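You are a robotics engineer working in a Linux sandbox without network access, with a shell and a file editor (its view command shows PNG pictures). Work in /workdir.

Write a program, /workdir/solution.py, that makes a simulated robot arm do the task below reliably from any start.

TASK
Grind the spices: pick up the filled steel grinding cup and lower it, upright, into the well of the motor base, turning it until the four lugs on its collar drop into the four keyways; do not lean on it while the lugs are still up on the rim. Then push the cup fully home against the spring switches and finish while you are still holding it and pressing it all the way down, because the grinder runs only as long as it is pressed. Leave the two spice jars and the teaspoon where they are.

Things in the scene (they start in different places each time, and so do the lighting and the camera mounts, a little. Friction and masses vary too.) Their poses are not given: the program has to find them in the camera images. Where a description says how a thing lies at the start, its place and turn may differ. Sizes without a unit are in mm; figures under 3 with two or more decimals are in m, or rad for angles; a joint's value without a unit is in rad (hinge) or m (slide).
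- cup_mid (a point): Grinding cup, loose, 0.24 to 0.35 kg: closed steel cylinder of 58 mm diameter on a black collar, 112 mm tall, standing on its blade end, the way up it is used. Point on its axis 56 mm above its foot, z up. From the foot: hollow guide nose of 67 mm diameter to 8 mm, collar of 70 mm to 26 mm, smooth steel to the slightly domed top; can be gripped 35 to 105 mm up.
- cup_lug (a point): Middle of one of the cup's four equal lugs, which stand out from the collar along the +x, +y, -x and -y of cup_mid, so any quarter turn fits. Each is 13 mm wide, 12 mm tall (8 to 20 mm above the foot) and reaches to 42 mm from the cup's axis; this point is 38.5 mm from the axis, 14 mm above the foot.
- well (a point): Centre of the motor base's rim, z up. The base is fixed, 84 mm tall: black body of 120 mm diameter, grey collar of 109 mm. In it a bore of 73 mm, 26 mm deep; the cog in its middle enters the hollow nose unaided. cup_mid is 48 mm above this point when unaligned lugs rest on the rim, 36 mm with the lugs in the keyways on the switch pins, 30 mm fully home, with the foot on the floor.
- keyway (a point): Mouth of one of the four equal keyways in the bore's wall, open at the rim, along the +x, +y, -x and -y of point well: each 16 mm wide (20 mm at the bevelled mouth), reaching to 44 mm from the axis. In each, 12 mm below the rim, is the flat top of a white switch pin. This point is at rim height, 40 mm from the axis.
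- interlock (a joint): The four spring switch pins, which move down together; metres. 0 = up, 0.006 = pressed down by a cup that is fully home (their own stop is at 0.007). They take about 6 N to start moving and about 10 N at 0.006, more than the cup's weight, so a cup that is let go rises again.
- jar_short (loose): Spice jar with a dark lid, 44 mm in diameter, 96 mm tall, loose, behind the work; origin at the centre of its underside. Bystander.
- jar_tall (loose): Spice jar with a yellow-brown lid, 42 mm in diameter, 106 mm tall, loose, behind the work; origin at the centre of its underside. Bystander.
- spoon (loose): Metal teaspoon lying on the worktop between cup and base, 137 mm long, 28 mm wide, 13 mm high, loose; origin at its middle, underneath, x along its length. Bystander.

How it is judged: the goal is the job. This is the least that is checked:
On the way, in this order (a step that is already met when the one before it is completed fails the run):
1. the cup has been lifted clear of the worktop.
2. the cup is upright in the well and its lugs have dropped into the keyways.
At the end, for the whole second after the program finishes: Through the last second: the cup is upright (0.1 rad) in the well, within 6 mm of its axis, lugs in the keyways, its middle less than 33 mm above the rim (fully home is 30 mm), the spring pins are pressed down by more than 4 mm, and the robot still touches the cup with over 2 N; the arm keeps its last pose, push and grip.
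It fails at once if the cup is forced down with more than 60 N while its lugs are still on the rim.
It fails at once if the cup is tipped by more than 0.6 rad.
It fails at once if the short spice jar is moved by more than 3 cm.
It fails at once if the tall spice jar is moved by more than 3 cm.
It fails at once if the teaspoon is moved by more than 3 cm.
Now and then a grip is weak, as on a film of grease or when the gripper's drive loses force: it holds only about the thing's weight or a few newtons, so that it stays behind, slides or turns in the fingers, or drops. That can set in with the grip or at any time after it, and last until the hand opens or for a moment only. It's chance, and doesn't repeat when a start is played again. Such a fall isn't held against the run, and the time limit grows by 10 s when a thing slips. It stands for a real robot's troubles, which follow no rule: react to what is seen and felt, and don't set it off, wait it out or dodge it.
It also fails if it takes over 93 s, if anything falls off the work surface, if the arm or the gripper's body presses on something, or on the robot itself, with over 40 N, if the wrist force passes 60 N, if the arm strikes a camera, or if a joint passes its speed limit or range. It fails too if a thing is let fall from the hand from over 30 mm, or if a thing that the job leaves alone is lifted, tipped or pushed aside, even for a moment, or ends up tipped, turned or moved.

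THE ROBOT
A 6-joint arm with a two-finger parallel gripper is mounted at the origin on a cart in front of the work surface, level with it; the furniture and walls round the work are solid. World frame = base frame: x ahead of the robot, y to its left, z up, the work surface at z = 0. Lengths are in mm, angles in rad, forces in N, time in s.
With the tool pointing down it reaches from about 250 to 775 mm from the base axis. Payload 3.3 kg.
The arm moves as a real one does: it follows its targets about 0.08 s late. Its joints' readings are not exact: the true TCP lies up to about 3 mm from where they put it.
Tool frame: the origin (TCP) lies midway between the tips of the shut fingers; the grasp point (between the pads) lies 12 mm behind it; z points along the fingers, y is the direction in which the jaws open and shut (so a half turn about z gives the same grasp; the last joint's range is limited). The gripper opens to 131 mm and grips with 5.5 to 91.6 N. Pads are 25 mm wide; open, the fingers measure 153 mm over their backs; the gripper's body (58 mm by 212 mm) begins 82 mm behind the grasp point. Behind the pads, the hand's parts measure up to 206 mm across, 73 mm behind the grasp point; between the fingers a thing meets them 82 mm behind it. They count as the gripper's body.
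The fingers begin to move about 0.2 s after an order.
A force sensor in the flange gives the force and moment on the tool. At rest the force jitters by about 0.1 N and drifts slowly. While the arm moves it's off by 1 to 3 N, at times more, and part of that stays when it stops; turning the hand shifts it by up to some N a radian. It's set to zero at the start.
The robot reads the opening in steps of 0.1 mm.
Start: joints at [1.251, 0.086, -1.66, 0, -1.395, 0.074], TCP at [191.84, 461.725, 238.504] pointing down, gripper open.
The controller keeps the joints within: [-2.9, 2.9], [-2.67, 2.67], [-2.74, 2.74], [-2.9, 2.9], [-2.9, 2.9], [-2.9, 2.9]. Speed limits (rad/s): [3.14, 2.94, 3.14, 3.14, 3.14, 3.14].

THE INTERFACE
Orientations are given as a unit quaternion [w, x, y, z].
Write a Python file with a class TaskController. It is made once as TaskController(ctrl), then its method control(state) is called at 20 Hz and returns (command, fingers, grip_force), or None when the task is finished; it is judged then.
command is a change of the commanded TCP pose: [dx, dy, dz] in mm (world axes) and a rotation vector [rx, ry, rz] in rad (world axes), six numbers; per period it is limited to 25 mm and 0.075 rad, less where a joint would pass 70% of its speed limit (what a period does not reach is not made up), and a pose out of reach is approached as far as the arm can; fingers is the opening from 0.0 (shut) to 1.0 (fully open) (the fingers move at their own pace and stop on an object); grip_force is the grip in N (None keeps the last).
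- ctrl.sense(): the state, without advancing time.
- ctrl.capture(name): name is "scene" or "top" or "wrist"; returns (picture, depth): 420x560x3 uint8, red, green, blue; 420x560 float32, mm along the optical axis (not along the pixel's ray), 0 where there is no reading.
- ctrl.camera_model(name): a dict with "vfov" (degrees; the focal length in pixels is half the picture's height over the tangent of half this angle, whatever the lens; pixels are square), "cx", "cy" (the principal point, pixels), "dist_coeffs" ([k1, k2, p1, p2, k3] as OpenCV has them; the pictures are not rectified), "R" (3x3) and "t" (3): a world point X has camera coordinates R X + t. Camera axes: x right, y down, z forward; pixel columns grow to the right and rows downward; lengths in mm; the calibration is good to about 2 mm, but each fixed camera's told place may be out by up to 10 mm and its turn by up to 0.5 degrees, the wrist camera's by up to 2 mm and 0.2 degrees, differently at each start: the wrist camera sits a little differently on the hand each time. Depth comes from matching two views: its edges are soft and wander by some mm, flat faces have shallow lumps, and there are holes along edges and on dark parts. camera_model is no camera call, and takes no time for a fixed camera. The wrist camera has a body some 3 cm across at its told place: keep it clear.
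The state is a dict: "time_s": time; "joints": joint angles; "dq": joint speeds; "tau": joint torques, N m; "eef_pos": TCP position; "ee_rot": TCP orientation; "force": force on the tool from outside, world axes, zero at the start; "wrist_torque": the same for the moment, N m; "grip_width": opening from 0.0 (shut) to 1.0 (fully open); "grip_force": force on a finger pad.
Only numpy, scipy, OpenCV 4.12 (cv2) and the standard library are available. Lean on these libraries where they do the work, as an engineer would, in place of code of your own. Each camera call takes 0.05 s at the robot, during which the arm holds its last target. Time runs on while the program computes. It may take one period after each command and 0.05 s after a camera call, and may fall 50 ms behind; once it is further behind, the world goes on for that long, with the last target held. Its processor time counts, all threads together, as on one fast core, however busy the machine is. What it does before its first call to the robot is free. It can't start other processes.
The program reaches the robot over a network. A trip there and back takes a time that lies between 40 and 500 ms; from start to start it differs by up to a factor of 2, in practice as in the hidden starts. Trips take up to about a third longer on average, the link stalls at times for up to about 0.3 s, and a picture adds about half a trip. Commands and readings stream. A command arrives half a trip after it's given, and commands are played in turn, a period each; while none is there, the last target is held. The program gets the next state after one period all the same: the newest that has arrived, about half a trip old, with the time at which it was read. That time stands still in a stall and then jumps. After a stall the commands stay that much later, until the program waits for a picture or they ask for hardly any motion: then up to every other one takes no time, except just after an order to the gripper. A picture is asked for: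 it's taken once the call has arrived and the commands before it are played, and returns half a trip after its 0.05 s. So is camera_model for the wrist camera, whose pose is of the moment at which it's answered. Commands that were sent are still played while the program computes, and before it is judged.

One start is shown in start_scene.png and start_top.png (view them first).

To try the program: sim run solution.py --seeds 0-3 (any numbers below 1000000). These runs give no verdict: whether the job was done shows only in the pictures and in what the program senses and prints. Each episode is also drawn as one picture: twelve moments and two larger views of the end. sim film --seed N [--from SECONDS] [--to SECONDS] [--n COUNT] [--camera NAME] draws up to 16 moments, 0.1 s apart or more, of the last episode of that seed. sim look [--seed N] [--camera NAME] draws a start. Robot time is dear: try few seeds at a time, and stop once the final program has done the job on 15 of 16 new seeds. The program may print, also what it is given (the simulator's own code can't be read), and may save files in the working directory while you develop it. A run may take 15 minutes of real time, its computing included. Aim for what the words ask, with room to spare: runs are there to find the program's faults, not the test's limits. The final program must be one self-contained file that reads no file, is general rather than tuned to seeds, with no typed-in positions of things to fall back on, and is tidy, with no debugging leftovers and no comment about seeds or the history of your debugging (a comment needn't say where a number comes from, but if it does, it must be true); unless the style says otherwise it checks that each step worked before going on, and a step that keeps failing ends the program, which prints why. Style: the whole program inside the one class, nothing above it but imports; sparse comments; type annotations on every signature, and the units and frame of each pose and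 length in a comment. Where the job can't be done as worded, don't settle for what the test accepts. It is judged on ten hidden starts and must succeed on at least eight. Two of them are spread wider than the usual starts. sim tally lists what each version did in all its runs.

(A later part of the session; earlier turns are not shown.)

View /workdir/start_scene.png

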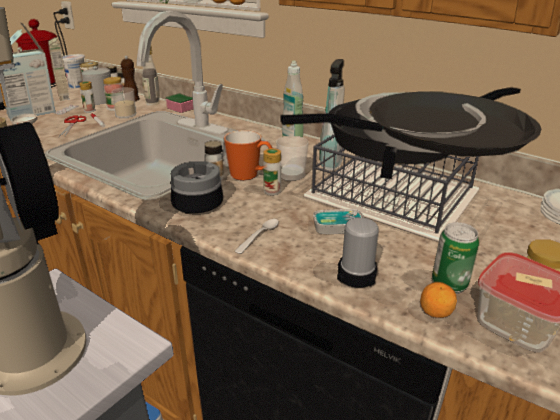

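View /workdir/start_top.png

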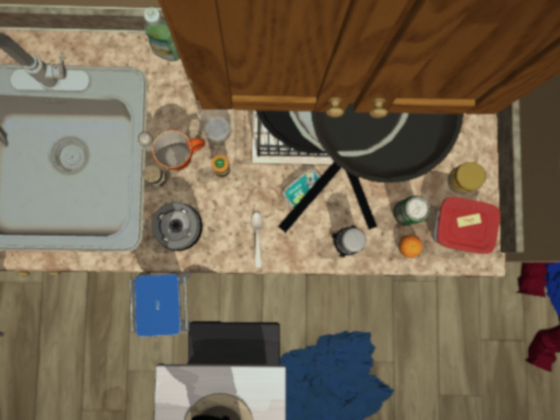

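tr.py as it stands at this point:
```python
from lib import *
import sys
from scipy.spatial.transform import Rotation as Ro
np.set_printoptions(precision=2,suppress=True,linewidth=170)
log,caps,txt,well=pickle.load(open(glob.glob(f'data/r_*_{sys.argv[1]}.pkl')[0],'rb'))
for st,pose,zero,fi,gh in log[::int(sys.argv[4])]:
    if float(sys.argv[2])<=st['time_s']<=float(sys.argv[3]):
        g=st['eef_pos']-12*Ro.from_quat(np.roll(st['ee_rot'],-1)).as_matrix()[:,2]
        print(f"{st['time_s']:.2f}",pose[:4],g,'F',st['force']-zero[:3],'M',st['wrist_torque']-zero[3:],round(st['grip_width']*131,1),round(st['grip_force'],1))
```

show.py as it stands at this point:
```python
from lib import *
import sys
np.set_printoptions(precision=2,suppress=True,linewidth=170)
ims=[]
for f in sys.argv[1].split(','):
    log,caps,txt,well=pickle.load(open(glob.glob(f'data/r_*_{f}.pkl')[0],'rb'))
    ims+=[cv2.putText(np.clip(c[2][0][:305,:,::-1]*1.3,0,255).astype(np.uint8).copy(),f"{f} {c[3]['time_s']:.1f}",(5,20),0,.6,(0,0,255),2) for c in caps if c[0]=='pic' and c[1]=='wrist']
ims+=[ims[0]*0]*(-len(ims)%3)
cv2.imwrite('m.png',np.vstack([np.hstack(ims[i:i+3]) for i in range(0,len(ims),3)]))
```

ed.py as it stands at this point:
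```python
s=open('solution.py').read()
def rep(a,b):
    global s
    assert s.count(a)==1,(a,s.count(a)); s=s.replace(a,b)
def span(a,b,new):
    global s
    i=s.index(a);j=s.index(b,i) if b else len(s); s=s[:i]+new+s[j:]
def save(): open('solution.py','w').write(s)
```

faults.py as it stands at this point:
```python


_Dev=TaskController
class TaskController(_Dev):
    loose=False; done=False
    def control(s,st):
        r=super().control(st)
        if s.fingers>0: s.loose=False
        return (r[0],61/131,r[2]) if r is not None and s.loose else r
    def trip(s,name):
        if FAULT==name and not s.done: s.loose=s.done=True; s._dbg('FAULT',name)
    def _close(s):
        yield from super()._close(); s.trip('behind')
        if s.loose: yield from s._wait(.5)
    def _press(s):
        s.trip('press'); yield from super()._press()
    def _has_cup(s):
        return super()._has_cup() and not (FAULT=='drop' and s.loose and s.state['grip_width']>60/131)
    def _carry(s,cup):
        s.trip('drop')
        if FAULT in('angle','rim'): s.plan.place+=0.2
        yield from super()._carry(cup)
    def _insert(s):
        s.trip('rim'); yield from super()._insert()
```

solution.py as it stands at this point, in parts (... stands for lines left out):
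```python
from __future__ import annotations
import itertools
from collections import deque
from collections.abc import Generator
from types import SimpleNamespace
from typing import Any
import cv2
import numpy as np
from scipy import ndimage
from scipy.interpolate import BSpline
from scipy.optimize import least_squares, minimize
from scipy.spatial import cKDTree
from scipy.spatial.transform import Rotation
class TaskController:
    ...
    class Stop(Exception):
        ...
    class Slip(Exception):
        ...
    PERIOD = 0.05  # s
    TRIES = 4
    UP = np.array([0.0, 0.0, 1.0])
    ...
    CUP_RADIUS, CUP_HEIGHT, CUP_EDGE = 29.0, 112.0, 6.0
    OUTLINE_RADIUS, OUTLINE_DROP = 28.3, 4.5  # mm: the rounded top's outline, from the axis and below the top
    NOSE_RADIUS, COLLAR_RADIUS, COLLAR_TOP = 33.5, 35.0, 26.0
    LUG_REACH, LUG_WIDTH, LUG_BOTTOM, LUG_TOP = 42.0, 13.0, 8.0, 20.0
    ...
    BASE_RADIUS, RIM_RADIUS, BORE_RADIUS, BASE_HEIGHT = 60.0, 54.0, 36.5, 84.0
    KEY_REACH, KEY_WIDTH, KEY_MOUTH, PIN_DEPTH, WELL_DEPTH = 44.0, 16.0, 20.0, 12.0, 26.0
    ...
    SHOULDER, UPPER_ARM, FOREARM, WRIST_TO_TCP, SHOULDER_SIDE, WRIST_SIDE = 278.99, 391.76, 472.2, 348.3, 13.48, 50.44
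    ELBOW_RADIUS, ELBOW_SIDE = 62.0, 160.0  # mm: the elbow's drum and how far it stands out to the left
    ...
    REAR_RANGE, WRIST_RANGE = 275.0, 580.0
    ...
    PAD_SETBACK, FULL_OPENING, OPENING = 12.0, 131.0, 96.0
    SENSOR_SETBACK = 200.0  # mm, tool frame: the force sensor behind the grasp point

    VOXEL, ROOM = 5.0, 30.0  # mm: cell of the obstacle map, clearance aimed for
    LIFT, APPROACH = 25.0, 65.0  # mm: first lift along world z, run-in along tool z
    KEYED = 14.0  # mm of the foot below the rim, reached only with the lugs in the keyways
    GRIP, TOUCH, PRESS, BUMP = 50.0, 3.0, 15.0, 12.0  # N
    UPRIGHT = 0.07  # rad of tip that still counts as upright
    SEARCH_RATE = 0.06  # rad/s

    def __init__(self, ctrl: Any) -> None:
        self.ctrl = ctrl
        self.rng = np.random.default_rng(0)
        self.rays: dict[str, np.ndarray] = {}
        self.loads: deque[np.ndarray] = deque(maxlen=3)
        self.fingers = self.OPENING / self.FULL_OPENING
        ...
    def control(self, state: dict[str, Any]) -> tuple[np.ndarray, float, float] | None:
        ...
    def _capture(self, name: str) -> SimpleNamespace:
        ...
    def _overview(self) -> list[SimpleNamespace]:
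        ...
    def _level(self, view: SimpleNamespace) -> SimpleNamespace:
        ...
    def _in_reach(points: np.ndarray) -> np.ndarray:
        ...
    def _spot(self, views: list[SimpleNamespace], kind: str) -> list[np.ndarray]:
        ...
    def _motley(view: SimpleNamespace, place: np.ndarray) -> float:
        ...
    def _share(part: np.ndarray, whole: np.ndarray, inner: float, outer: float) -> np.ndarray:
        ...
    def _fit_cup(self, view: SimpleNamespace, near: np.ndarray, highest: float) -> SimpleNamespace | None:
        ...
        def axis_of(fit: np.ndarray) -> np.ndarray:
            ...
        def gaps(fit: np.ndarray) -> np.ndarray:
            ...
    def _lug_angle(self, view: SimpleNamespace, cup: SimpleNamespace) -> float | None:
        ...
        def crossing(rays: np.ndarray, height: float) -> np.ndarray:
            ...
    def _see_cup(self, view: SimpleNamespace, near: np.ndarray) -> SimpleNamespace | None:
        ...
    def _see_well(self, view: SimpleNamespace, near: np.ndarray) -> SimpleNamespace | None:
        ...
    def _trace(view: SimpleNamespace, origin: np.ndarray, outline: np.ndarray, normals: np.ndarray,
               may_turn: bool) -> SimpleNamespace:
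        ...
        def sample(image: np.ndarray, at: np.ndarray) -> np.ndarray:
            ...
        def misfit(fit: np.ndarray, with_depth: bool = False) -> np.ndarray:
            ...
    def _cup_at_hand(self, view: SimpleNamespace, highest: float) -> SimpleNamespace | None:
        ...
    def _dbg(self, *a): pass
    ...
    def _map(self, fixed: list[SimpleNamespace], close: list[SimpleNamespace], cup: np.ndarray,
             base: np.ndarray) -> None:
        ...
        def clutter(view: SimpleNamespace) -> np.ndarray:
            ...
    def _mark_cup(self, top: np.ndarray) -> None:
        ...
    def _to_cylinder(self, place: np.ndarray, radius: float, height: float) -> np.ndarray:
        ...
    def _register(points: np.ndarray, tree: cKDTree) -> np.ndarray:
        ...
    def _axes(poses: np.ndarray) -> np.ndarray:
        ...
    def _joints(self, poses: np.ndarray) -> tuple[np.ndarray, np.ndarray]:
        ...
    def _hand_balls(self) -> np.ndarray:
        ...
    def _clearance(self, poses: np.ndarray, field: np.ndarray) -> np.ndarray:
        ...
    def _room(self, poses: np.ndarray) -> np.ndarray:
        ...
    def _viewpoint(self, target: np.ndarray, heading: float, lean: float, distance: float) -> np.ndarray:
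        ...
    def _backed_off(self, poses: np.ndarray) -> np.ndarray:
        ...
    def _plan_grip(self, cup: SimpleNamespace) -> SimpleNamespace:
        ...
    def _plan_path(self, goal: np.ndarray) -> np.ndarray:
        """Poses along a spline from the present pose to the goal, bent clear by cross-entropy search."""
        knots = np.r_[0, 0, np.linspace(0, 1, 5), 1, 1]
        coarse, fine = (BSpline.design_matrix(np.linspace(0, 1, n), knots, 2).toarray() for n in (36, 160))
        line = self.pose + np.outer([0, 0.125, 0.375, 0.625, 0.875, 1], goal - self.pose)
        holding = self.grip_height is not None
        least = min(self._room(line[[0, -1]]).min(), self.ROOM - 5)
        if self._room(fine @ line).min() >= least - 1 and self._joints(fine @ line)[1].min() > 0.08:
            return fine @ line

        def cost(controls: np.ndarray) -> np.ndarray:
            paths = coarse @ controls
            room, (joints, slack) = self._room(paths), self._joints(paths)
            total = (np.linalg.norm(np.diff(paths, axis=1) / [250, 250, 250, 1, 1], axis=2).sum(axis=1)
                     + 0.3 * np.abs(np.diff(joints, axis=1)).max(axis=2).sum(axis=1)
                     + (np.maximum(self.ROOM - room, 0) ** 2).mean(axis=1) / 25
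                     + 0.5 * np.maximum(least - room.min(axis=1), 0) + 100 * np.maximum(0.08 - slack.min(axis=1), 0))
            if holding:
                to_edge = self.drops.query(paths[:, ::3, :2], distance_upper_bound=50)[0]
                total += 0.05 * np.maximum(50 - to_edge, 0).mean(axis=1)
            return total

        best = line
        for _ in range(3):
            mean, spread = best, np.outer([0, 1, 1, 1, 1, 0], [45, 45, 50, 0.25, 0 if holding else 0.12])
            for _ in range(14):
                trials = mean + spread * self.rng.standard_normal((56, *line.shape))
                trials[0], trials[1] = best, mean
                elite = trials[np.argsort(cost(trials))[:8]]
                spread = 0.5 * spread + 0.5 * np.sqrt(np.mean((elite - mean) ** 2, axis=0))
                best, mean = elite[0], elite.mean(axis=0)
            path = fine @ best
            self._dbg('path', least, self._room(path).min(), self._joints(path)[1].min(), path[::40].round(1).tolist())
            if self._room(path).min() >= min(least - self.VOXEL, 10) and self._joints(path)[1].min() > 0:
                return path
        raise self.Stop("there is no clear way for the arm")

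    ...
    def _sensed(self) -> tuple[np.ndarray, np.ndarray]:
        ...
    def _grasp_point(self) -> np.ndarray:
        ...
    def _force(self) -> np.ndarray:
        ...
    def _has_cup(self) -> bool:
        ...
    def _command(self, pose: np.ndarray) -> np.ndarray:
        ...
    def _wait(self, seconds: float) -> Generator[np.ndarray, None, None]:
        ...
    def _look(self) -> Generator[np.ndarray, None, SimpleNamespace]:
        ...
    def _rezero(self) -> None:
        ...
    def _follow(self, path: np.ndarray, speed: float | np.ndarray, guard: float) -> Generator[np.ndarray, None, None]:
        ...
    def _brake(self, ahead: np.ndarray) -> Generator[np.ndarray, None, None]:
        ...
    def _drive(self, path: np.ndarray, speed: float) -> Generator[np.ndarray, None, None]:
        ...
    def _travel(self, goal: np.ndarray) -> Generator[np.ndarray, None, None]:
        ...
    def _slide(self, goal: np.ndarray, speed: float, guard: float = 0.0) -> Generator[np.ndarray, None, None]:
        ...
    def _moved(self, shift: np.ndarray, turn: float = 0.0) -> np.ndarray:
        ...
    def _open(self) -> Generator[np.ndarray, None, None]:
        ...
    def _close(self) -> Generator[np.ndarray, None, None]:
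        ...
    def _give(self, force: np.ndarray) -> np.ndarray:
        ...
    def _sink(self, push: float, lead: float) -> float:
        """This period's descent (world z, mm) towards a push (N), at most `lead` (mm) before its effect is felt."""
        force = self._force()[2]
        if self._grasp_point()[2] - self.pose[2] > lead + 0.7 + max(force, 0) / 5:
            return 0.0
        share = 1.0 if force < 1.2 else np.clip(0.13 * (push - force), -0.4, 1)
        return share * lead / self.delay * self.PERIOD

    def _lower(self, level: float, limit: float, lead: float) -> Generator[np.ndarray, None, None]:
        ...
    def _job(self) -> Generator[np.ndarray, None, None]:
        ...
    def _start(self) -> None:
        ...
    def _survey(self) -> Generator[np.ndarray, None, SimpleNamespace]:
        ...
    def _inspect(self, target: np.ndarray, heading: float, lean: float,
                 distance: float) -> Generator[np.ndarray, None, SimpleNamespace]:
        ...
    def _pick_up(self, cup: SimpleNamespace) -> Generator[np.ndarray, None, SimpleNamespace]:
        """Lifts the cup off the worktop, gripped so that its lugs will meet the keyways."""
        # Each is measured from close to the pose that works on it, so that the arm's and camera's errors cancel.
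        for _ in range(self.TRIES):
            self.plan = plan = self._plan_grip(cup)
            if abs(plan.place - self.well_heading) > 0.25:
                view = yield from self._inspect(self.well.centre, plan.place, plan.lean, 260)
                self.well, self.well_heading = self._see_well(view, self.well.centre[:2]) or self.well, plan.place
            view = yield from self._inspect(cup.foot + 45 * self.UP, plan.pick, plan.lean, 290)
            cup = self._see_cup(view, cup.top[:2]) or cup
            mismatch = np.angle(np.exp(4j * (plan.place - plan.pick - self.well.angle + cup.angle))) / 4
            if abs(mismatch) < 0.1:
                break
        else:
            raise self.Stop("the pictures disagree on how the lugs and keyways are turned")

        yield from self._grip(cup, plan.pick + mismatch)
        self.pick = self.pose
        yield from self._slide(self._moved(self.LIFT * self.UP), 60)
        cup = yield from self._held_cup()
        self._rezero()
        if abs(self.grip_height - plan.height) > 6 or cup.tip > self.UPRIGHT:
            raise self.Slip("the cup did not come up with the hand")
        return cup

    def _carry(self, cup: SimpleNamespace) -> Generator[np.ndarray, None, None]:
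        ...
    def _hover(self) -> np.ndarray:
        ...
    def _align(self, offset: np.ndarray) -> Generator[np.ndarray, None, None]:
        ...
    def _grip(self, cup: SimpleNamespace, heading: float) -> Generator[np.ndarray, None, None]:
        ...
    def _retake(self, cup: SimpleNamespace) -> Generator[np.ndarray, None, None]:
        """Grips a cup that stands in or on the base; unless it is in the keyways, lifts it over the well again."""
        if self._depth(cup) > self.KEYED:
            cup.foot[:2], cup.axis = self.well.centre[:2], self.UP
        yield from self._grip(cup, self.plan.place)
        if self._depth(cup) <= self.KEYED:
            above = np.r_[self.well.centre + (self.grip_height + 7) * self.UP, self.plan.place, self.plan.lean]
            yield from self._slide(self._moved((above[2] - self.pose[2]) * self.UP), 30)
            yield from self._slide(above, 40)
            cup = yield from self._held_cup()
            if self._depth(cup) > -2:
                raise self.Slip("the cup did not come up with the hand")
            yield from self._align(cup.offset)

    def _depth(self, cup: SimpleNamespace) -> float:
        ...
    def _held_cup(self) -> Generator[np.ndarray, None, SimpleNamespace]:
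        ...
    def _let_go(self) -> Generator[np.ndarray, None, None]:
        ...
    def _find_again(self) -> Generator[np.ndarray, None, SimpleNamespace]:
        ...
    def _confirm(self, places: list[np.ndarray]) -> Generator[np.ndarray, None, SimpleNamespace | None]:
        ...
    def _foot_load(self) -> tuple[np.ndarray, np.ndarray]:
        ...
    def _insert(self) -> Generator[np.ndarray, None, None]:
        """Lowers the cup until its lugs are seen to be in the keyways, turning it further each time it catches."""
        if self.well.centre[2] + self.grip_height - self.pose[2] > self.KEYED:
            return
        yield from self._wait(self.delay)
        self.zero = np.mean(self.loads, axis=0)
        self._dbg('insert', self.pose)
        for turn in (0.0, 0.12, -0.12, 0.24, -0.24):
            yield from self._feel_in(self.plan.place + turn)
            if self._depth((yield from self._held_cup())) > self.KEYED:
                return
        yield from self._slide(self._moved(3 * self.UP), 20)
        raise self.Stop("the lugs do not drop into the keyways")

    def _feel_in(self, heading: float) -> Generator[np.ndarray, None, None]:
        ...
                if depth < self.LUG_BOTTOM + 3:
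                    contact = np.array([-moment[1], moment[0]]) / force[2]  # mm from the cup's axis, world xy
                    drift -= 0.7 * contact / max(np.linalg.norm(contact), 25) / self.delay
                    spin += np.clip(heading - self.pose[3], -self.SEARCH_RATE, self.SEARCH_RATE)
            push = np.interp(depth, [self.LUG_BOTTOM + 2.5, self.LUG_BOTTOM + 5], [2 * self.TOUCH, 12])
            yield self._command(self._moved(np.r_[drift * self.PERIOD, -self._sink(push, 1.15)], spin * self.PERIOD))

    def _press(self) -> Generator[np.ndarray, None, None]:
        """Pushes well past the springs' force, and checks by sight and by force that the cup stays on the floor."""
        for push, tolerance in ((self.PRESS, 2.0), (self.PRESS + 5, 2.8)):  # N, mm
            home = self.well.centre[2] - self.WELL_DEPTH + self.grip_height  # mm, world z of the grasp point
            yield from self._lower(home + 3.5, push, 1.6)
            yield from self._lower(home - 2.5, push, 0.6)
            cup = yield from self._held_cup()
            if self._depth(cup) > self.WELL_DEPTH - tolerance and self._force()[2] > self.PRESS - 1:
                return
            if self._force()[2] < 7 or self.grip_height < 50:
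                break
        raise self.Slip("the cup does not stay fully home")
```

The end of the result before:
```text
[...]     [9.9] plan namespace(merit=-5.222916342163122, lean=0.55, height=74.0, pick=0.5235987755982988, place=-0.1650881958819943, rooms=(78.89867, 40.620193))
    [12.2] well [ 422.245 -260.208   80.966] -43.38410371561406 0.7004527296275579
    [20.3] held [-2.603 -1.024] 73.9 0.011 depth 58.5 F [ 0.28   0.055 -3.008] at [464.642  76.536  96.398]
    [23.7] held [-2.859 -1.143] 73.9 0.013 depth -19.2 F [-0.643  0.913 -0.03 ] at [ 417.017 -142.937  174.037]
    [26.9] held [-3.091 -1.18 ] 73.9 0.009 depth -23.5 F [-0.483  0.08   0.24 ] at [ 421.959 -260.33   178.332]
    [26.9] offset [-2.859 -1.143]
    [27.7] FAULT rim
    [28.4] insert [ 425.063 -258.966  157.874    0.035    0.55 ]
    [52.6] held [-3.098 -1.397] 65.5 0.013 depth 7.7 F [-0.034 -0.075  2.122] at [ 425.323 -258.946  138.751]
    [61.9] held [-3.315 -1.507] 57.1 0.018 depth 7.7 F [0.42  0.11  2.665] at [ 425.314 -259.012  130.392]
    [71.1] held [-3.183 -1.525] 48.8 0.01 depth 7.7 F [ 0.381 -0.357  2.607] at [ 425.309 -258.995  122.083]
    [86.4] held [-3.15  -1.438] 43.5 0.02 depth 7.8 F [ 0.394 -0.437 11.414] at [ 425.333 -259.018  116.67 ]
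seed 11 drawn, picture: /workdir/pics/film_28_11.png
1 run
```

```bash
cd /workdir; python3 tr.py 2515 31 80 18 | cut -c1-112; echo; python3 tr.py 2447 46 69 14| cut -c1-112; python3 show.py 2489; python3 -c "
import pickle,glob
print('\n'.join(l[:200] for l in pickle.load(open(glob.glob('data/r_*_2489.pkl')[0],'rb'))[2][-16:]))"
```

View /workdir/pics/film_26_7.png

```text
31.82 [ 434.24 -221.37  149.94    0.07] [ 434.31 -221.31  151.08] F [ 0.48 -0.04  0.15] M [ 0.01 -0.    0.02] 57
32.72 [ 434.24 -221.37  148.45    0.07] [ 434.52 -221.36  149.78] F [-0.34  0.23  2.98] M [ 0.25 -0.19  0.07] 57
33.61 [ 434.08 -222.26  148.8     0.07] [ 434.86 -221.53  149.37] F [-3.09  2.67 14.47] M [ 1.19 -0.82  0.44] 57
34.52 [ 433.76 -222.52  149.44    0.08] [ 434.83 -221.76  149.29] F [-2.07  7.96 20.54] M [ 2.46 -1.55  0.8 ] 57
35.42 [ 434.12 -222.03  150.09    0.07] [ 434.72 -221.81  149.34] F [ 0.63  5.12 18.88] M [ 1.59 -1.84  0.7 ] 57
36.98 [ 434.51 -221.96  150.41    0.09] [ 434.68 -221.76  149.46] F [ 1.28  3.99 12.49] M [ 1.38 -1.39  0.18] 57
37.89 [ 435.17 -222.38  151.06    0.12] [ 434.75 -221.88  149.51] F [ 0.83  3.31 10.74] M [ 1.19 -1.23  0.16] 57
38.79 [ 435.85 -222.94  151.68    0.15] [ 434.94 -222.35  149.62] F [0.67 2.11 8.7 ] M [ 0.93 -0.88  0.01] 57.3 
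39.71 [ 436.11 -223.66  152.26    0.16] [ 435.01 -222.5   149.66] F [-1.12  3.26  7.72] M [ 1.12 -0.53  0.12] 57
40.59 [ 435.96 -223.7   151.32    0.16] [ 435.32 -222.69  151.39] F [-3.07  5.7  -2.12] M [1.44 0.96 0.67] 57.3 
41.50 [ 435.48 -222.81  149.99    0.16] [ 435.33 -222.68  151.23] F [-3.56  7.06  1.44] M [1.77 0.76 0.78] 57.3 
42.39 [ 434.91 -221.9   149.16    0.16] [ 435.42 -222.61  151.27] F [-4.54  6.19  0.17] M [1.48 0.98 0.64] 57.3 
43.30 [ 434.   -220.94  148.61    0.17] [ 435.3  -222.5   150.79] F [-3.44  4.59  3.76] M [1.21 0.43 0.57] 57.3 
44.20 [ 433.37 -220.23  148.55    0.18] [ 435.09 -222.19  150.74] F [-4.33  5.17  1.07] M [1.32 0.88 0.54] 57.3 
45.10 [ 432.95 -219.77  148.14    0.18] [ 434.6  -221.79  150.  ] F [ 1.26 -3.22  5.55] M [-0.44 -0.79 -0.24] 57
46.00 [ 433.62 -220.99  148.43    0.19] [ 434.26 -221.55  150.11] F [ 3.55 -3.28  8.24] M [-0.33 -1.48 -0.35] 57
47.58 [ 434.22 -221.51  148.75    0.18] [ 434.5  -221.59  149.87] F [ 4.28 -1.99 12.62] M [ 0.14 -2.05 -0.3 ] 57
48.48 [ 435.33 -222.28  149.4     0.13] [ 434.72 -222.69  149.62] F [ 2.16  0.08 11.29] M [ 0.19 -1.5   0.29] 57
49.38 [ 436.1  -222.49  150.04    0.11] [ 435.08 -222.83  149.56] F [0.44 0.29 9.82] M [ 0.22 -1.01  0.32] 57.3 
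50.27 [ 436.7  -222.39  150.53    0.09] [ 435.2 -222.8  149.5] F [-1.16  0.94  7.46] M [ 0.32 -0.42  0.29] 57.3 
51.17 [ 436.34 -222.67  149.61    0.08] [ 436.24 -221.68  150.08] F [-3.11  2.17 -2.65] M [0.61 1.03 0.3 ] 57.3 
52.08 [ 435.77 -222.08  148.18    0.07] [ 436.17 -221.89  149.77] F [-5.4   6.41  4.03] M [1.59 0.83 0.81] 57.3 
52.98 [ 434.35 -221.8   148.47    0.03] [ 436.04 -221.75  149.46] F [-3.68  4.48  5.22] M [1.38 0.44 0.73] 57.3 
53.87 [ 434.84 -222.09  148.3    -0.01] [ 435.1  -222.3   149.22] F [-0.75  3.53  8.62] M [ 1.11 -0.63  0.58] 57
54.77 [ 435.22 -222.4   148.78   -0.01] [ 435.1  -222.62  149.04] F [-2.03  3.62  7.77] M [ 0.93 -0.23  0.62] 57
55.67 [ 435.53 -222.41  149.2    -0.01] [ 435.1  -222.61  149.04] F [-1.77  3.05  8.49] M [ 0.77 -0.37  0.57] 57
57.26 [ 435.66 -222.37  149.5     0.02] [ 435.09 -222.57  149.01] F [-1.64  2.32  9.45] M [ 0.61 -0.49  0.5 ] 57
58.16 [ 435.71 -222.71  149.35    0.07] [ 435.6  -222.28  149.6 ] F [-3.53  1.72  4.11] M [0.61 0.45 0.15] 57.3 
59.06 [ 434.79 -223.26  149.22    0.11] [ 435.47 -222.7   149.57] F [-3.64  3.02  5.68] M [0.99 0.33 0.09] 57.3 
59.96 [ 434.87 -223.66  149.38    0.13] [ 435.13 -222.79  149.57] F [-2.66  5.28  7.7 ] M [ 1.65 -0.09  0.31] 57
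60.86 [ 434.84 -223.92  149.64    0.15] [ 435.03 -222.78  149.63] F [-1.82  5.65  6.48] M [ 1.73 -0.07  0.4 ] 57
61.76 [ 434.85 -224.12  149.67    0.18] [ 434.97 -222.75  149.66] F [-2.23  5.98  6.23] M [ 1.89 -0.05  0.49] 57
62.66 [ 434.77 -224.24  149.78    0.22] [ 434.93 -222.7   149.73] F [-1.73  7.08  6.06] M [ 2.   -0.1   0.56] 57
63.56 [ 435.13 -224.12  149.88    0.26] [ 434.94 -222.64  149.78] F [-1.66  6.7   6.63] M [ 2.   -0.04  0.58] 57
64.46 [ 435.21 -224.18  150.07    0.28] [ 435.1  -222.58  149.83] F [-3.39  6.19  7.22] M [2.01 0.17 0.54] 57.3 
65.37 [ 435.32 -224.2   150.2     0.29] [ 434.98 -222.58  149.85] F [-2.59  6.42  5.67] M [1.9  0.18 0.53] 57.3 
66.93 [ 435.37 -224.21  150.22    0.27] [ 435.03 -222.52  149.83] F [-3.51  6.08  6.9 ] M [1.97 0.34 0.59] 57.3 
67.83 [ 435.62 -223.69  150.12    0.23] [ 435.36 -223.17  150.04] F [-0.87  8.3   4.02] M [ 2.09 -0.06  1.35] 57
68.73 [ 435.33 -222.2   149.96    0.22] [ 435.63 -222.8   149.84] F [-4.43  6.19  6.19] M [1.7  0.35 1.14] 57.3 
69.63 [ 434.69 -221.5   149.45    0.22] [ 434.86 -222.47  149.92] F [0.13 2.2  0.32] M [ 0.81 -0.01  0.41] 57.3 
70.53 [ 434.82 -221.95  148.8     0.19] [ 435.33 -221.46  149.92] F [-3.19 -0.96 10.58] M [ 0.32 -0.34  0.09] 57
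71.42 [ 434.6  -222.61  149.39    0.17] [ 435.42 -222.23  149.65] F [-0.84  3.08  9.38] M [ 1.08 -0.62  0.59] 57
72.33 [ 435.5  -222.59  149.75    0.14] [ 435.05 -222.45  149.66] F [-1.24  2.64  7.46] M [ 0.98 -0.36  0.5 ] 57
73.22 [ 435.38 -223.28  150.07    0.12] [ 435.27 -222.52  149.63] F [-3.13  3.76  6.89] M [1.2  0.06 0.7 ] 57.3 
74.12 [ 435.42 -223.68  149.68    0.1 ] [ 435.14 -222.69  149.66] F [-0.89  4.95  3.56] M [ 1.44 -0.03  0.73] 57
75.03 [ 435.35 -223.93  149.63    0.07] [ 435.4  -222.79  149.48] F [-3.76  5.88  7.16] M [1.79 0.09 1.  ] 57.3 
75.93 [ 435.19 -224.08  149.69    0.06] [ 435.12 -222.93  149.47] F [-1.01  6.26  4.61] M [ 1.73 -0.11  0.92] 57
76.83 [ 435.19 -224.1   149.54    0.04] [ 435.21 -222.98  149.37] F [-3.07  6.77  6.5 ] M [1.83 0.08 0.99] 57.3 
77.74 [ 434.91 -224.11  149.52    0.02] [ 434.97 -223.07  149.35] F [-1.46  6.02  4.11] M [ 1.67 -0.04  0.88] 57
79.31 [ 435.04 -224.16  149.36    0.01] [ 435.01 -223.16  149.25] F [-2.99  6.49  6.01] M [1.73 0.04 0.98] 57.3 

46.04 [437.7   78.38 155.22   0.45] [437.68  78.45 156.3 ] F [-0.11 -0.07  0.11] M [0.   0.01 0.01] 57.4 49.9
46.74 [437.7   78.38 154.02   0.45] [437.68  78.49 155.1 ] F [ 0.07 -0.02  0.1 ] M [-0.01  0.02  0.  ] 57.4 49.9
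47.44 [437.7   78.38 152.82   0.45] [437.66  78.52 153.89] F [0.41 0.07 0.2 ] M [ 0.02  0.   -0.02] 57.4 49.9
48.15 [437.7   78.38 151.62   0.45] [437.66  78.54 152.68] F [0.17 0.43 0.25] M [ 0.02 -0.01 -0.  ] 57.4 49.9
48.85 [437.7   78.38 150.42   0.45] [437.66  78.56 151.48] F [-0.03  0.21  0.23] M [ 0.01  0.02 -0.  ] 57.4 49.9
49.55 [437.7   78.38 149.22   0.45] [437.7   78.33 150.28] F [-0.22 -0.41 -0.07] M [-0.02  0.    0.  ] 57.4 49.9
50.24 [437.7   78.38 148.02   0.45] [437.7   78.35 149.09] F [-0.39 -0.01  0.45] M [0.01 0.02 0.02] 57.4 49.9
50.94 [437.7   78.38 146.82   0.45] [437.69  78.37 147.89] F [-0.1  -0.11 -0.18] M [ 0.01  0.01 -0.01] 57.4 49.9
51.65 [437.64  78.37 145.9    0.45] [437.95  78.39 147.04] F [-2.2  -1.17  5.44] M [-0.04 -0.08 -0.02] 57.4 49.9
52.35 [437.27  78.26 146.05   0.45] [438.14  78.32 146.67] F [-6.11 -1.58 11.47] M [ 0.16 -0.    0.1 ] 57.4 49.9
53.04 [436.69  78.09 146.53   0.45] [438.09  78.29 146.6 ] F [-5.88 -2.06 13.43] M [ 0.18 -0.23  0.07] 57.4 49.9
53.75 [436.21  77.94 147.01   0.45] [437.93  78.04 146.36] F [-4.11 -1.45 12.56] M [ 0.26 -0.61  0.03] 57.4 49.9
54.45 [436.25  77.78 146.36   0.45] [436.26  77.85 146.39] F [ 2.49 -2.78 -0.29] M [-0.75 -0.51 -0.49] 57.4 49.9
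55.15 [436.31  77.72 145.16   0.45] [435.85  76.93 146.38] F [ 1.42 -1.46  1.24] M [-0.2  -0.41 -0.22] 57.4 49.9
55.83 [436.32  77.72 144.05   0.45] [436.42  77.5  145.91] F [ 0.32 -0.29  0.09] M [-0.01 -0.04 -0.01] 57.4 49.9
56.54 [436.34  77.67 142.85   0.45] [436.57  77.72 144.22] F [ 1.05 -3.08  2.53] M [-0.53 -0.46 -0.34] 57.4 49.9
57.25 [436.47  77.37 141.74   0.45] [436.6   77.76 143.  ] F [ 2.03 -4.84  4.12] M [-0.95 -0.76 -0.63] 57.4 49.9
58.70 [436.51  77.09 141.02   0.45] [436.68  77.86 142.11] F [ 1.05 -6.41  5.59] M [-1.24 -0.72 -0.79] 57.4 49.9
59.40 [436.58  76.4  139.35   0.45] [436.77  77.98 141.33] F [-0.02 -8.62  7.08] M [-1.69 -0.7  -1.05] 57.4 49.8
60.09 [436.6   75.71 137.68   0.45] [436.63  77.74 139.52] F [ 0.87 -4.93  4.98] M [-1.03 -0.73 -0.81] 57.4 49.9
60.80 [436.7   75.53 136.01   0.45] [436.06  75.95 137.02] F [1.57 1.17 1.06] M [ 0.33 -0.43 -0.01] 57.4 50.0
61.50 [436.55  75.67 134.34   0.45] [436.7   75.69 135.92] F [-3.78  3.17  7.07] M [1.   0.12 0.39] 57.4 49.9
62.19 [436.21  76.   133.49   0.45] [436.73  75.62 134.45] F [-3.81  4.53  8.02] M [1.25 0.05 0.53] 57.4 49.9
62.88 [435.88  76.5  132.87   0.45] [436.79  75.48 134.02] F [-3.31  6.01  9.5 ] M [ 1.69 -0.07  0.61] 57.4 49.9
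63.60 [435.59  77.09 132.24   0.45] [436.91  75.28 133.65] F [-2.18  5.78  9.56] M [ 1.59 -0.25  0.58] 57.4 49.9
64.30 [435.4   77.55 131.61   0.45] [436.96  75.23 133.22] F [-1.74  2.67  8.59] M [ 0.79 -0.42  0.34] 57.4 49.9
65.00 [435.36  77.59 130.99   0.45] [436.95  75.33 132.62] F [-1.35  0.6   8.93] M [ 0.26 -0.53  0.12] 57.4 49.8
65.70 [435.35  77.6  130.36   0.45] [436.93  75.31 132.04] F [-1.32  1.4   9.44] M [ 0.5  -0.5   0.24] 57.4 49.8
66.40 [435.29  77.7  129.74   0.45] [436.96  75.27 131.48] F [-1.34  2.44  9.75] M [ 0.72 -0.5   0.35] 57.4 49.9
67.10 [435.19  77.85 129.11   0.45] [436.93  75.29 130.88] F [-1.9   2.24  9.64] M [ 0.67 -0.52  0.36] 57.4 49.9
67.80 [435.    77.96 128.51   0.45] [437.03  75.39 130.64] F [-5.28  0.9  14.63] M [ 0.6  -0.34  0.36] 57.4 49.8
[12.5] spot base [814.5 -19.5] 0.1432062 0.003857463178697091 [0.15025904452766708]
[12.5] well [546.997  50.533  81.291] -24.86672691110854 0.7572263999897539
[12.5] path 25.0 29.011902 0.2025952044177961 [[493.9, 73.8, 141.5, -0.5, 0.6], [464.5, -47.6, 146.3, -0.3, 0.6], [439.5, -151.4, 146.3, -0.1, 0.6], [418.8, -228.5, 149.3, -0.0, 0.6]]
[16.7] spot cup [ 469.5 -325.5] 1.0 0.8830807765197928 [0.009096676583554803]
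[16.7] spot cup [ 526.5 -463.5] 1.0 0.015804503106064054 [0.1972832766299435]
[16.7] cupfit [ 470.322 -326.593  112.869   -0.005   -0.011] 0.9493034055727554 2584
[16.7] lug 14.0 0.57385756576443 19.0 134.0
[21.6] cupfit [ 467.908 -322.563  132.841   -0.011    0.007] 0.9556394525719679 2119
[21.6] held [-0.781  0.71 ] 79.2 0.013 depth 60.5 F [-0.239 -0.141 -2.561] at [ 470.52  -326.26   100.054]
[21.6] FAULT drop
[21.6] path 20.0 20.0 0.16189351734442603 [[470.5, -326.2, 99.9, 0.2, 0.6], [451.9, -269.5, 135.5, 0.1, 0.6], [458.7, -147.2, 143.3, -0.1, 0.6], [490.4, -37.8, 188.5, -0.4, 0.6]]
[27.1] spot cup [ 532.5 -460.5] 2.0 0.2914426047582219 [0.046306813409253106, 0.07665756932253122]
[27.1] spot cup [634.5 -25.5] 0.2111111 0.02008365705636252 [0.1460312838271895, 0.03]
[27.1] path 25.0 34.169907 0.19864569768270599 [[454.2, -250.0, 136.4, 0.1, 0.6], [447.9, -316.0, 141.8, 0.1, 0.6], [446.2, -357.2, 147.2, 0.0, 0.6], [448.4, -400.5, 154.6, 0.0, 0.6]]
[29.6] spot cup [ 526.5 -460.5] 1.0 0.01804326652290581 [0.18442874152567673]
[29.6] path 25.0 29.72002 0.1299481653572971 [[460.0, -463.6, 158.7, -0.0, 0.6], [430.7, -329.7, 166.3, -0.2, 0.5], [420.4, -199.1, 175.5, -0.3, 0.5], [427.3, -59.9, 177.0, -0.4, 0.5]]
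```

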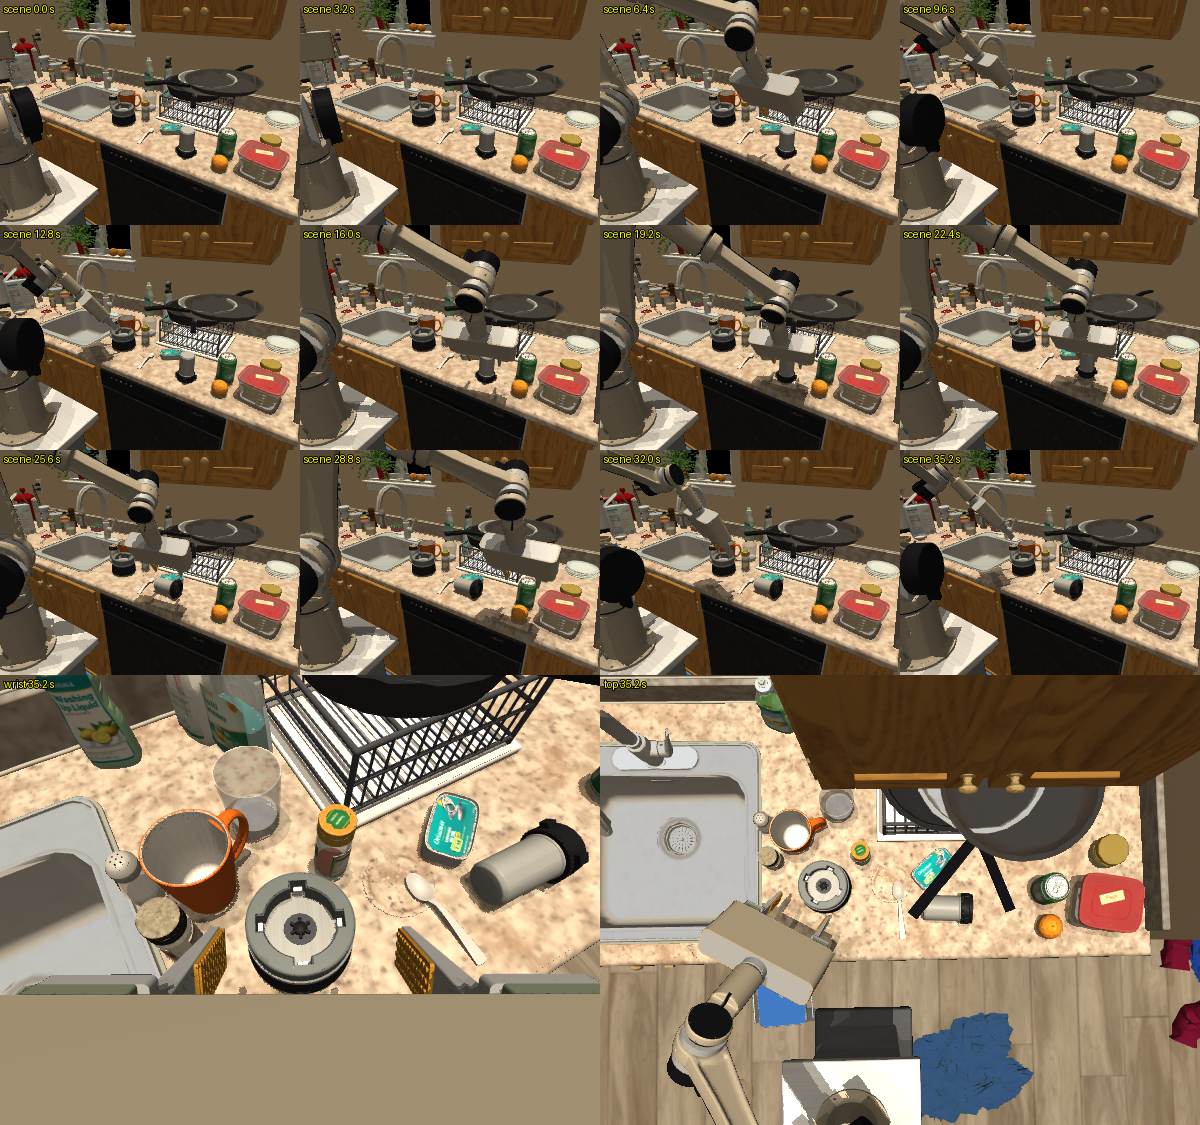

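```bash
cd /workdir; python3 - <<'E'
from ed import *
rep("        if self._room(fine @ line).min() >= least - 1 and self._joints(fine @ line)[1].min() > 0.08:",
    "        if not holding and self._room(fine @ line).min() >= least - 1 and self._joints(fine @ line)[1].min() > 0.08:")
rep("""                to_edge = self.drops""","""                # A cup that slips should land on the worktop, and not be dragged over by the fingers.
                to_edge = self.drops""")
rep("""            return total
""","""                sideways = np.abs(np.sum(np.diff(paths[..., :3], axis=1) * self._axes(paths[:, 1:])[..., 1], axis=2))
                total += 0.06 * (sideways * np.clip((self.CUP_HEIGHT + 35 - paths[:, 1:, 2]) / 20, 0, 1)).sum(axis=1)
            return total
""")
rep("plan.height) > 6 or","plan.height) > self.SLID or")
rep("    SEARCH_RATE = 0.06  # rad/s\n","    SLID = 3.5  # mm along the cup's axis that count as a slip\n")
rep("share = 1.0 if force < 1.2 else np.clip(0.13 * (push - force), -0.4, 1)\n        return share * lead","return np.clip(0.2 * (push - force), -1.5, 1) * lead")
span("        for turn in (0.0, 0.12","    def _press",'''        start, gripped = self.pose, self.grip_height
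        for turn in (0.1, -0.1, 0.0, 0.2, -0.2, 0.0):
            yield from self._feel_in()
            cup = yield from self._held_cup()
            if abs(self.grip_height - gripped) > self.SLID:
                raise self.Slip("the cup slid in the fingers")
            if self._depth(cup) > self.KEYED:
                return
            place = start[:2] if self._depth(cup) > self.LUG_BOTTOM / 2 else self.pose[:2]  # mm, world xy
            height = self._grasp_point()[2] + max(self._depth(cup) - self.LUG_BOTTOM, 0) + 3  # mm, world z
            yield from self._slide(np.r_[self.pose[:2], height, self.pose[3:]], 20)
            yield from self._slide(np.r_[place, height, start[3] + turn, start[4]], 45)
            yield from self._wait(self.delay)
        raise self.Stop("the lugs do not drop into the keyways")

    def _feel_in(self) -> Generator[np.ndarray, None, None]:
        """Sinks the cup with a light touch, sliding it off what it rests on, until it is keyed or stuck."""
        rim = self.well.centre[2] + self.grip_height  # mm, world z of the grasp point with the foot at the rim
        caught, mark = 0.0, -np.inf  # s in contact since the foot passed this depth below the rim (mm)
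        for _ in self._wait(25):
            depth = rim - self._grasp_point()[2]
            if depth > self.KEYED + 1 or caught > 6 * self.delay or not self._has_cup():
                return
            if depth > mark + 1:
                caught, mark = 0.0, depth
            force, moment = self._foot_load()
            drift = self._give(force)
            spin = np.sign(moment[2]) * np.clip((abs(moment[2]) - 100) / 4000, 0, 0.04)  # rad/s
            if force[2] > self.TOUCH:
                caught += self.PERIOD
                if depth < self.LUG_BOTTOM + 3:
                    contact = np.array([-moment[1], moment[0]]) / force[2]  # mm from the cup's axis, world xy
                    drift -= 0.8 * contact / max(np.linalg.norm(contact), 25) / self.delay
            push = np.interp(depth, [self.LUG_BOTTOM + 2.5, self.LUG_BOTTOM + 5], [2 * self.TOUCH, 12])
            lead = 0.7 if abs(rim - self.pose[2] - self.LUG_BOTTOM - 0.5) < 2 else 1.4
            yield self._command(self._moved(np.r_[drift * self.PERIOD, -self._sink(push, lead)], spin * self.PERIOD))

''')
rep("        yield from self._grip(cup, self.plan.place)\n","        yield from self._grip(cup, self.plan.place)\n")
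save()
E
python3 - <<'E'
s=open('/workdir/faults.py').read()
s=s.replace("        s.trip('drop')\n","").replace("if FAULT in('angle','rim'): s.plan.place+=0.2","if FAULT in('angle','rim'): s.plan.place+=0.13 if FAULT=='angle' else -.13")
s=s.replace("        if s.fingers>0: s.loose=False","        if s.fingers>0: s.loose=False\n        if s.grip_height and s.pose[2]>s.grip_height+32: s.trip('drop')")
open('/workdir/faults.py','w').write(s)
E
for i in 1 2 3 4; do OMP_NUM_THREADS=1 python3 stress.py $i 12 > s$i.txt & done; wait; cat s?.txt | awk '{printf "%s ",$NF}'; echo
for f in drop:9 angle:8 rim:11; do (cat solution.py devtail.py faults.py; echo "FAULT='${f%:*}'") > f_${f%:*}.py; sim run f_${f%:*}.py --seeds ${f#*:}; done
```

```text
25/2.8s 25/3.0s 25/2.8s 23/2.9s 25/3.7s 14/6.0s 17/4.5s 23/2.9s 25/3.4s 25/2.5s 24/4.0s 25/2.7s 23/3.8s 25/3.2s 15/4.3s 12/3.2s 21/5.2s 24/3.2s 25/3.5s 9/4.7s 25/3.6s 25/3.6s 25/3.1s 17/3.3s 15/4.4s 25/2.4s 25/2.8s 25/2.5s 25/3.9s 22/3.0s 25/3.0s 25/3.9s 25/3.8s 22/2.5s 19/4.9s 18/2.8s 25/3.6s 25/4.0s 25/2.4s 25/4.3s 25/2.6s 7/4.3s 25/3.3s 21/3.1s 21/4.8s 21/3.8s 25/3.0s 25/3.5s 
seed 9: ran (64.63 s, 2.02 s of it while the program computed)
  peaks (forces smoothed over 0.04 s; joint_speed as a share of its limit): {'wrist_N': 19.79, 'joint_speed': 0.48}
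  printed:
    [9.6] well [489.497 135.023  81.732] 23.50142498509575 0.6516478440556408
    [9.6] plan namespace(merit=-7.01937112128098, lean=0.74, height=74.0, pick=0.1308996938995747, place=-0.17450805451772022, rooms=(37.849026, 88.36568))
    [11.8] well [489.669 134.991  81.21 ] 25.284667952717907 0.659571045223786
    [20.9] held [-2.318 -0.799] 74.3 0.009 depth 56.4 F [-0.386 -0.158 -3.749] at [ 468.448 -176.033   99.165]
    [21.2] FAULT drop
    Taking a new grip: the cup fell out of the fingers.
    Opening the hand where it is: the cup is not between the fingers.
    [27.2] plan namespace(merit=-6.120780947228157, lean=0.65, height=74.0, pick=0.2617993877991494, place=0.013695039309810697, rooms=(32.00877, 98.130554))
    [34.6] held [-1.495 -0.855] 73.1 0.011 depth 56.3 F [ 0.011 -0.123 -3.552] at [ 463.387 -176.716   97.952]
    [38.0] held [-1.893 -1.113] 73.2 0.025 depth -23.9 F [-0.138 -0.048  0.356] at [475.602  18.371 178.343]
    [41.0] held [-1.846 -0.943] 73.0 0.012 depth -24.3 F [-0.023 -0.111  0.112] at [489.818 135.309 178.534]
    [41.0] offset [-1.846 -0.943]
    [42.5] insert [491.502 135.959 157.247   0.014   0.65 ]
    [54.6] held [-2.062 -1.272] 73.1 0.023 depth 16.4 F [-0.128 -0.074 -0.059] at [491.498 135.787 137.959]
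    [61.9] held [-2.089 -1.68 ] 73.1 0.012 depth 25.2 F [-8.905 -2.174 20.867] at [492.08  135.981 129.077]
    The cup is held fully home.
    [62.9] after1s [-8.879 -2.231 20.752]
    /workdir/data/r_20425_2628.pkl delay 0.66
seed 9 drawn, picture: /workdir/pics/film_29_9.png
1 run
seed 8: ran (79.89 s, 1.38 s of it while the program computed)
  peaks (forces smoothed over 0.04 s; joint_speed as a share of its limit): {'wrist_N': 20.24, 'joint_speed': 0.47}
  printed:
    [9.0] well [ 431.701 -218.639   81.826] 24.899673378020132 0.710431103571061
    [9.0] plan namespace(merit=-4.895510623261408, lean=0.55, height=74.0, pick=0.4581489286485115, place=-0.12828740065054117, rooms=(98.61542, 36.742348))
    [11.1] well [ 431.308 -220.378   82.365] 24.47206777762194 0.741363760352144
    [18.7] held [-1.831  0.988] 73.2 0.015 depth 58.7 F [ 0.215  0.228 -2.897] at [478.181 104.687  96.874]
    [22.2] held [-1.795  0.79 ] 73.1 0.01 depth -33.3 F [-0.708  1.035  0.694] at [421.918 -99.518 188.728]
    [25.2] held [-1.865  0.935] 73.1 0.014 depth -23.6 F [0.503 0.712 0.097] at [ 431.322 -220.065  179.047]
    [25.2] offset [-1.831  0.935]
    [26.7] insert [ 433.141 -221.309  158.422    0.002    0.55 ]
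    [43.7] held [-1.86  1.01] 73.1 0.014 depth 8.5 F [2.6   0.546 9.721] at [ 432.931 -221.356  146.918]
    [58.9] held [-1.832  1.083] 73.1 0.014 depth 7.8 F [-0.011 -1.562  9.046] at [ 433.297 -221.991  147.639]
    [69.2] held [-1.857  1.009] 73.1 0.012 depth 16.2 F [-0.016  0.198  0.016] at [ 433.166 -221.414  139.263]
    [77.2] held [-4.248  0.952] 73.0 0.014 depth 26.0 F [-7.358  3.959 21.044] at [ 433.599 -221.45   129.413]
    The cup is held fully home.
    [78.2] after1s [-7.303  3.897 21.081]
    /workdir/data/r_20488_2650.pkl delay 0.64
seed 8 drawn, picture: /workdir/pics/film_30_8.png
1 run
seed 11: ran (93.46 s, 1.46 s of it while the program computed)
  peaks (forces smoothed over 0.04 s; joint_speed as a share of its limit): {'wrist_N': 21.47, 'joint_speed': 0.48}
  printed:
    [9.9] well [ 423.98  -260.194   82.655] -43.94663352136051 0.6996792418413365
    [9.9] plan namespace(merit=-5.240079760487738, lean=0.55, height=74.0, pick=0.5235987755982988, place=-0.17360150443697875, rooms=(76.321686, 35.70714))
    [12.2] well [ 422.249 -260.236   80.937] -43.37852215774696 0.6984216205339968
    [20.3] held [-2.683 -1.074] 74.0 0.011 depth 58.4 F [ 0.259 -0.07  -2.937] at [464.547  76.808  96.477]
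    [24.1] held [-2.73  -1.065] 74.0 0.007 depth -34.3 F [-0.585  1.866 -0.195] at [ 403.092 -144.574  189.249]
    [27.5] held [-2.466 -0.676] 73.9 0.012 depth -24.0 F [0.021 0.429 0.465] at [ 422.367 -260.214  178.856]
    [27.5] offset [-2.683 -1.065]
    [28.3] FAULT rim
    [29.0] insert [ 425.128 -260.022  157.878   -0.304    0.55 ]
    [46.1] held [-2.572 -0.835] 65.9 0.015 depth 8.3 F [-0.017  0.099  1.876] at [ 425.004 -260.089  138.573]
    Taking a new grip: the cup slid in the fingers.
    [47.3] held [-2.562 -0.832] 66.0 0.018 depth 8.3 F [-0.14   0.133  1.988] at [ 425.015 -260.087  138.581]
    [53.7] held [ 0.009 -0.698] 74.0 0.017 depth -7.5 F [ 0.038  0.101 -2.693] at [ 422.456 -260.578  162.444]
    [53.7] offset [ 0.009 -0.698]
    [54.7] insert [ 422.449 -259.567  157.907   -0.304    0.55 ]
    [70.9] held [ 0.375 -0.726] 73.9 0.023 depth 8.9 F [-1.704  1.798  9.937] at [ 422.632 -258.278  146.028]
    [81.8] held [-0.012 -0.791] 74.0 0.018 depth 16.3 F [-0.076 -0.065  0.534] at [ 422.513 -259.465  138.606]
    [90.6] held [ 0.012 -0.698] 73.9 0.018 depth 25.9 F [-9.053  4.388 21.899] at [ 422.79  -259.674  128.925]
    The cup is held fully home.
    [91.6] after1s [-8.82   4.468 21.957]
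    /workdir/data/r_20560_2671.pkl delay 0.72
seed 11 drawn, picture: /workdir/pics/film_31_11.png
1 run
```

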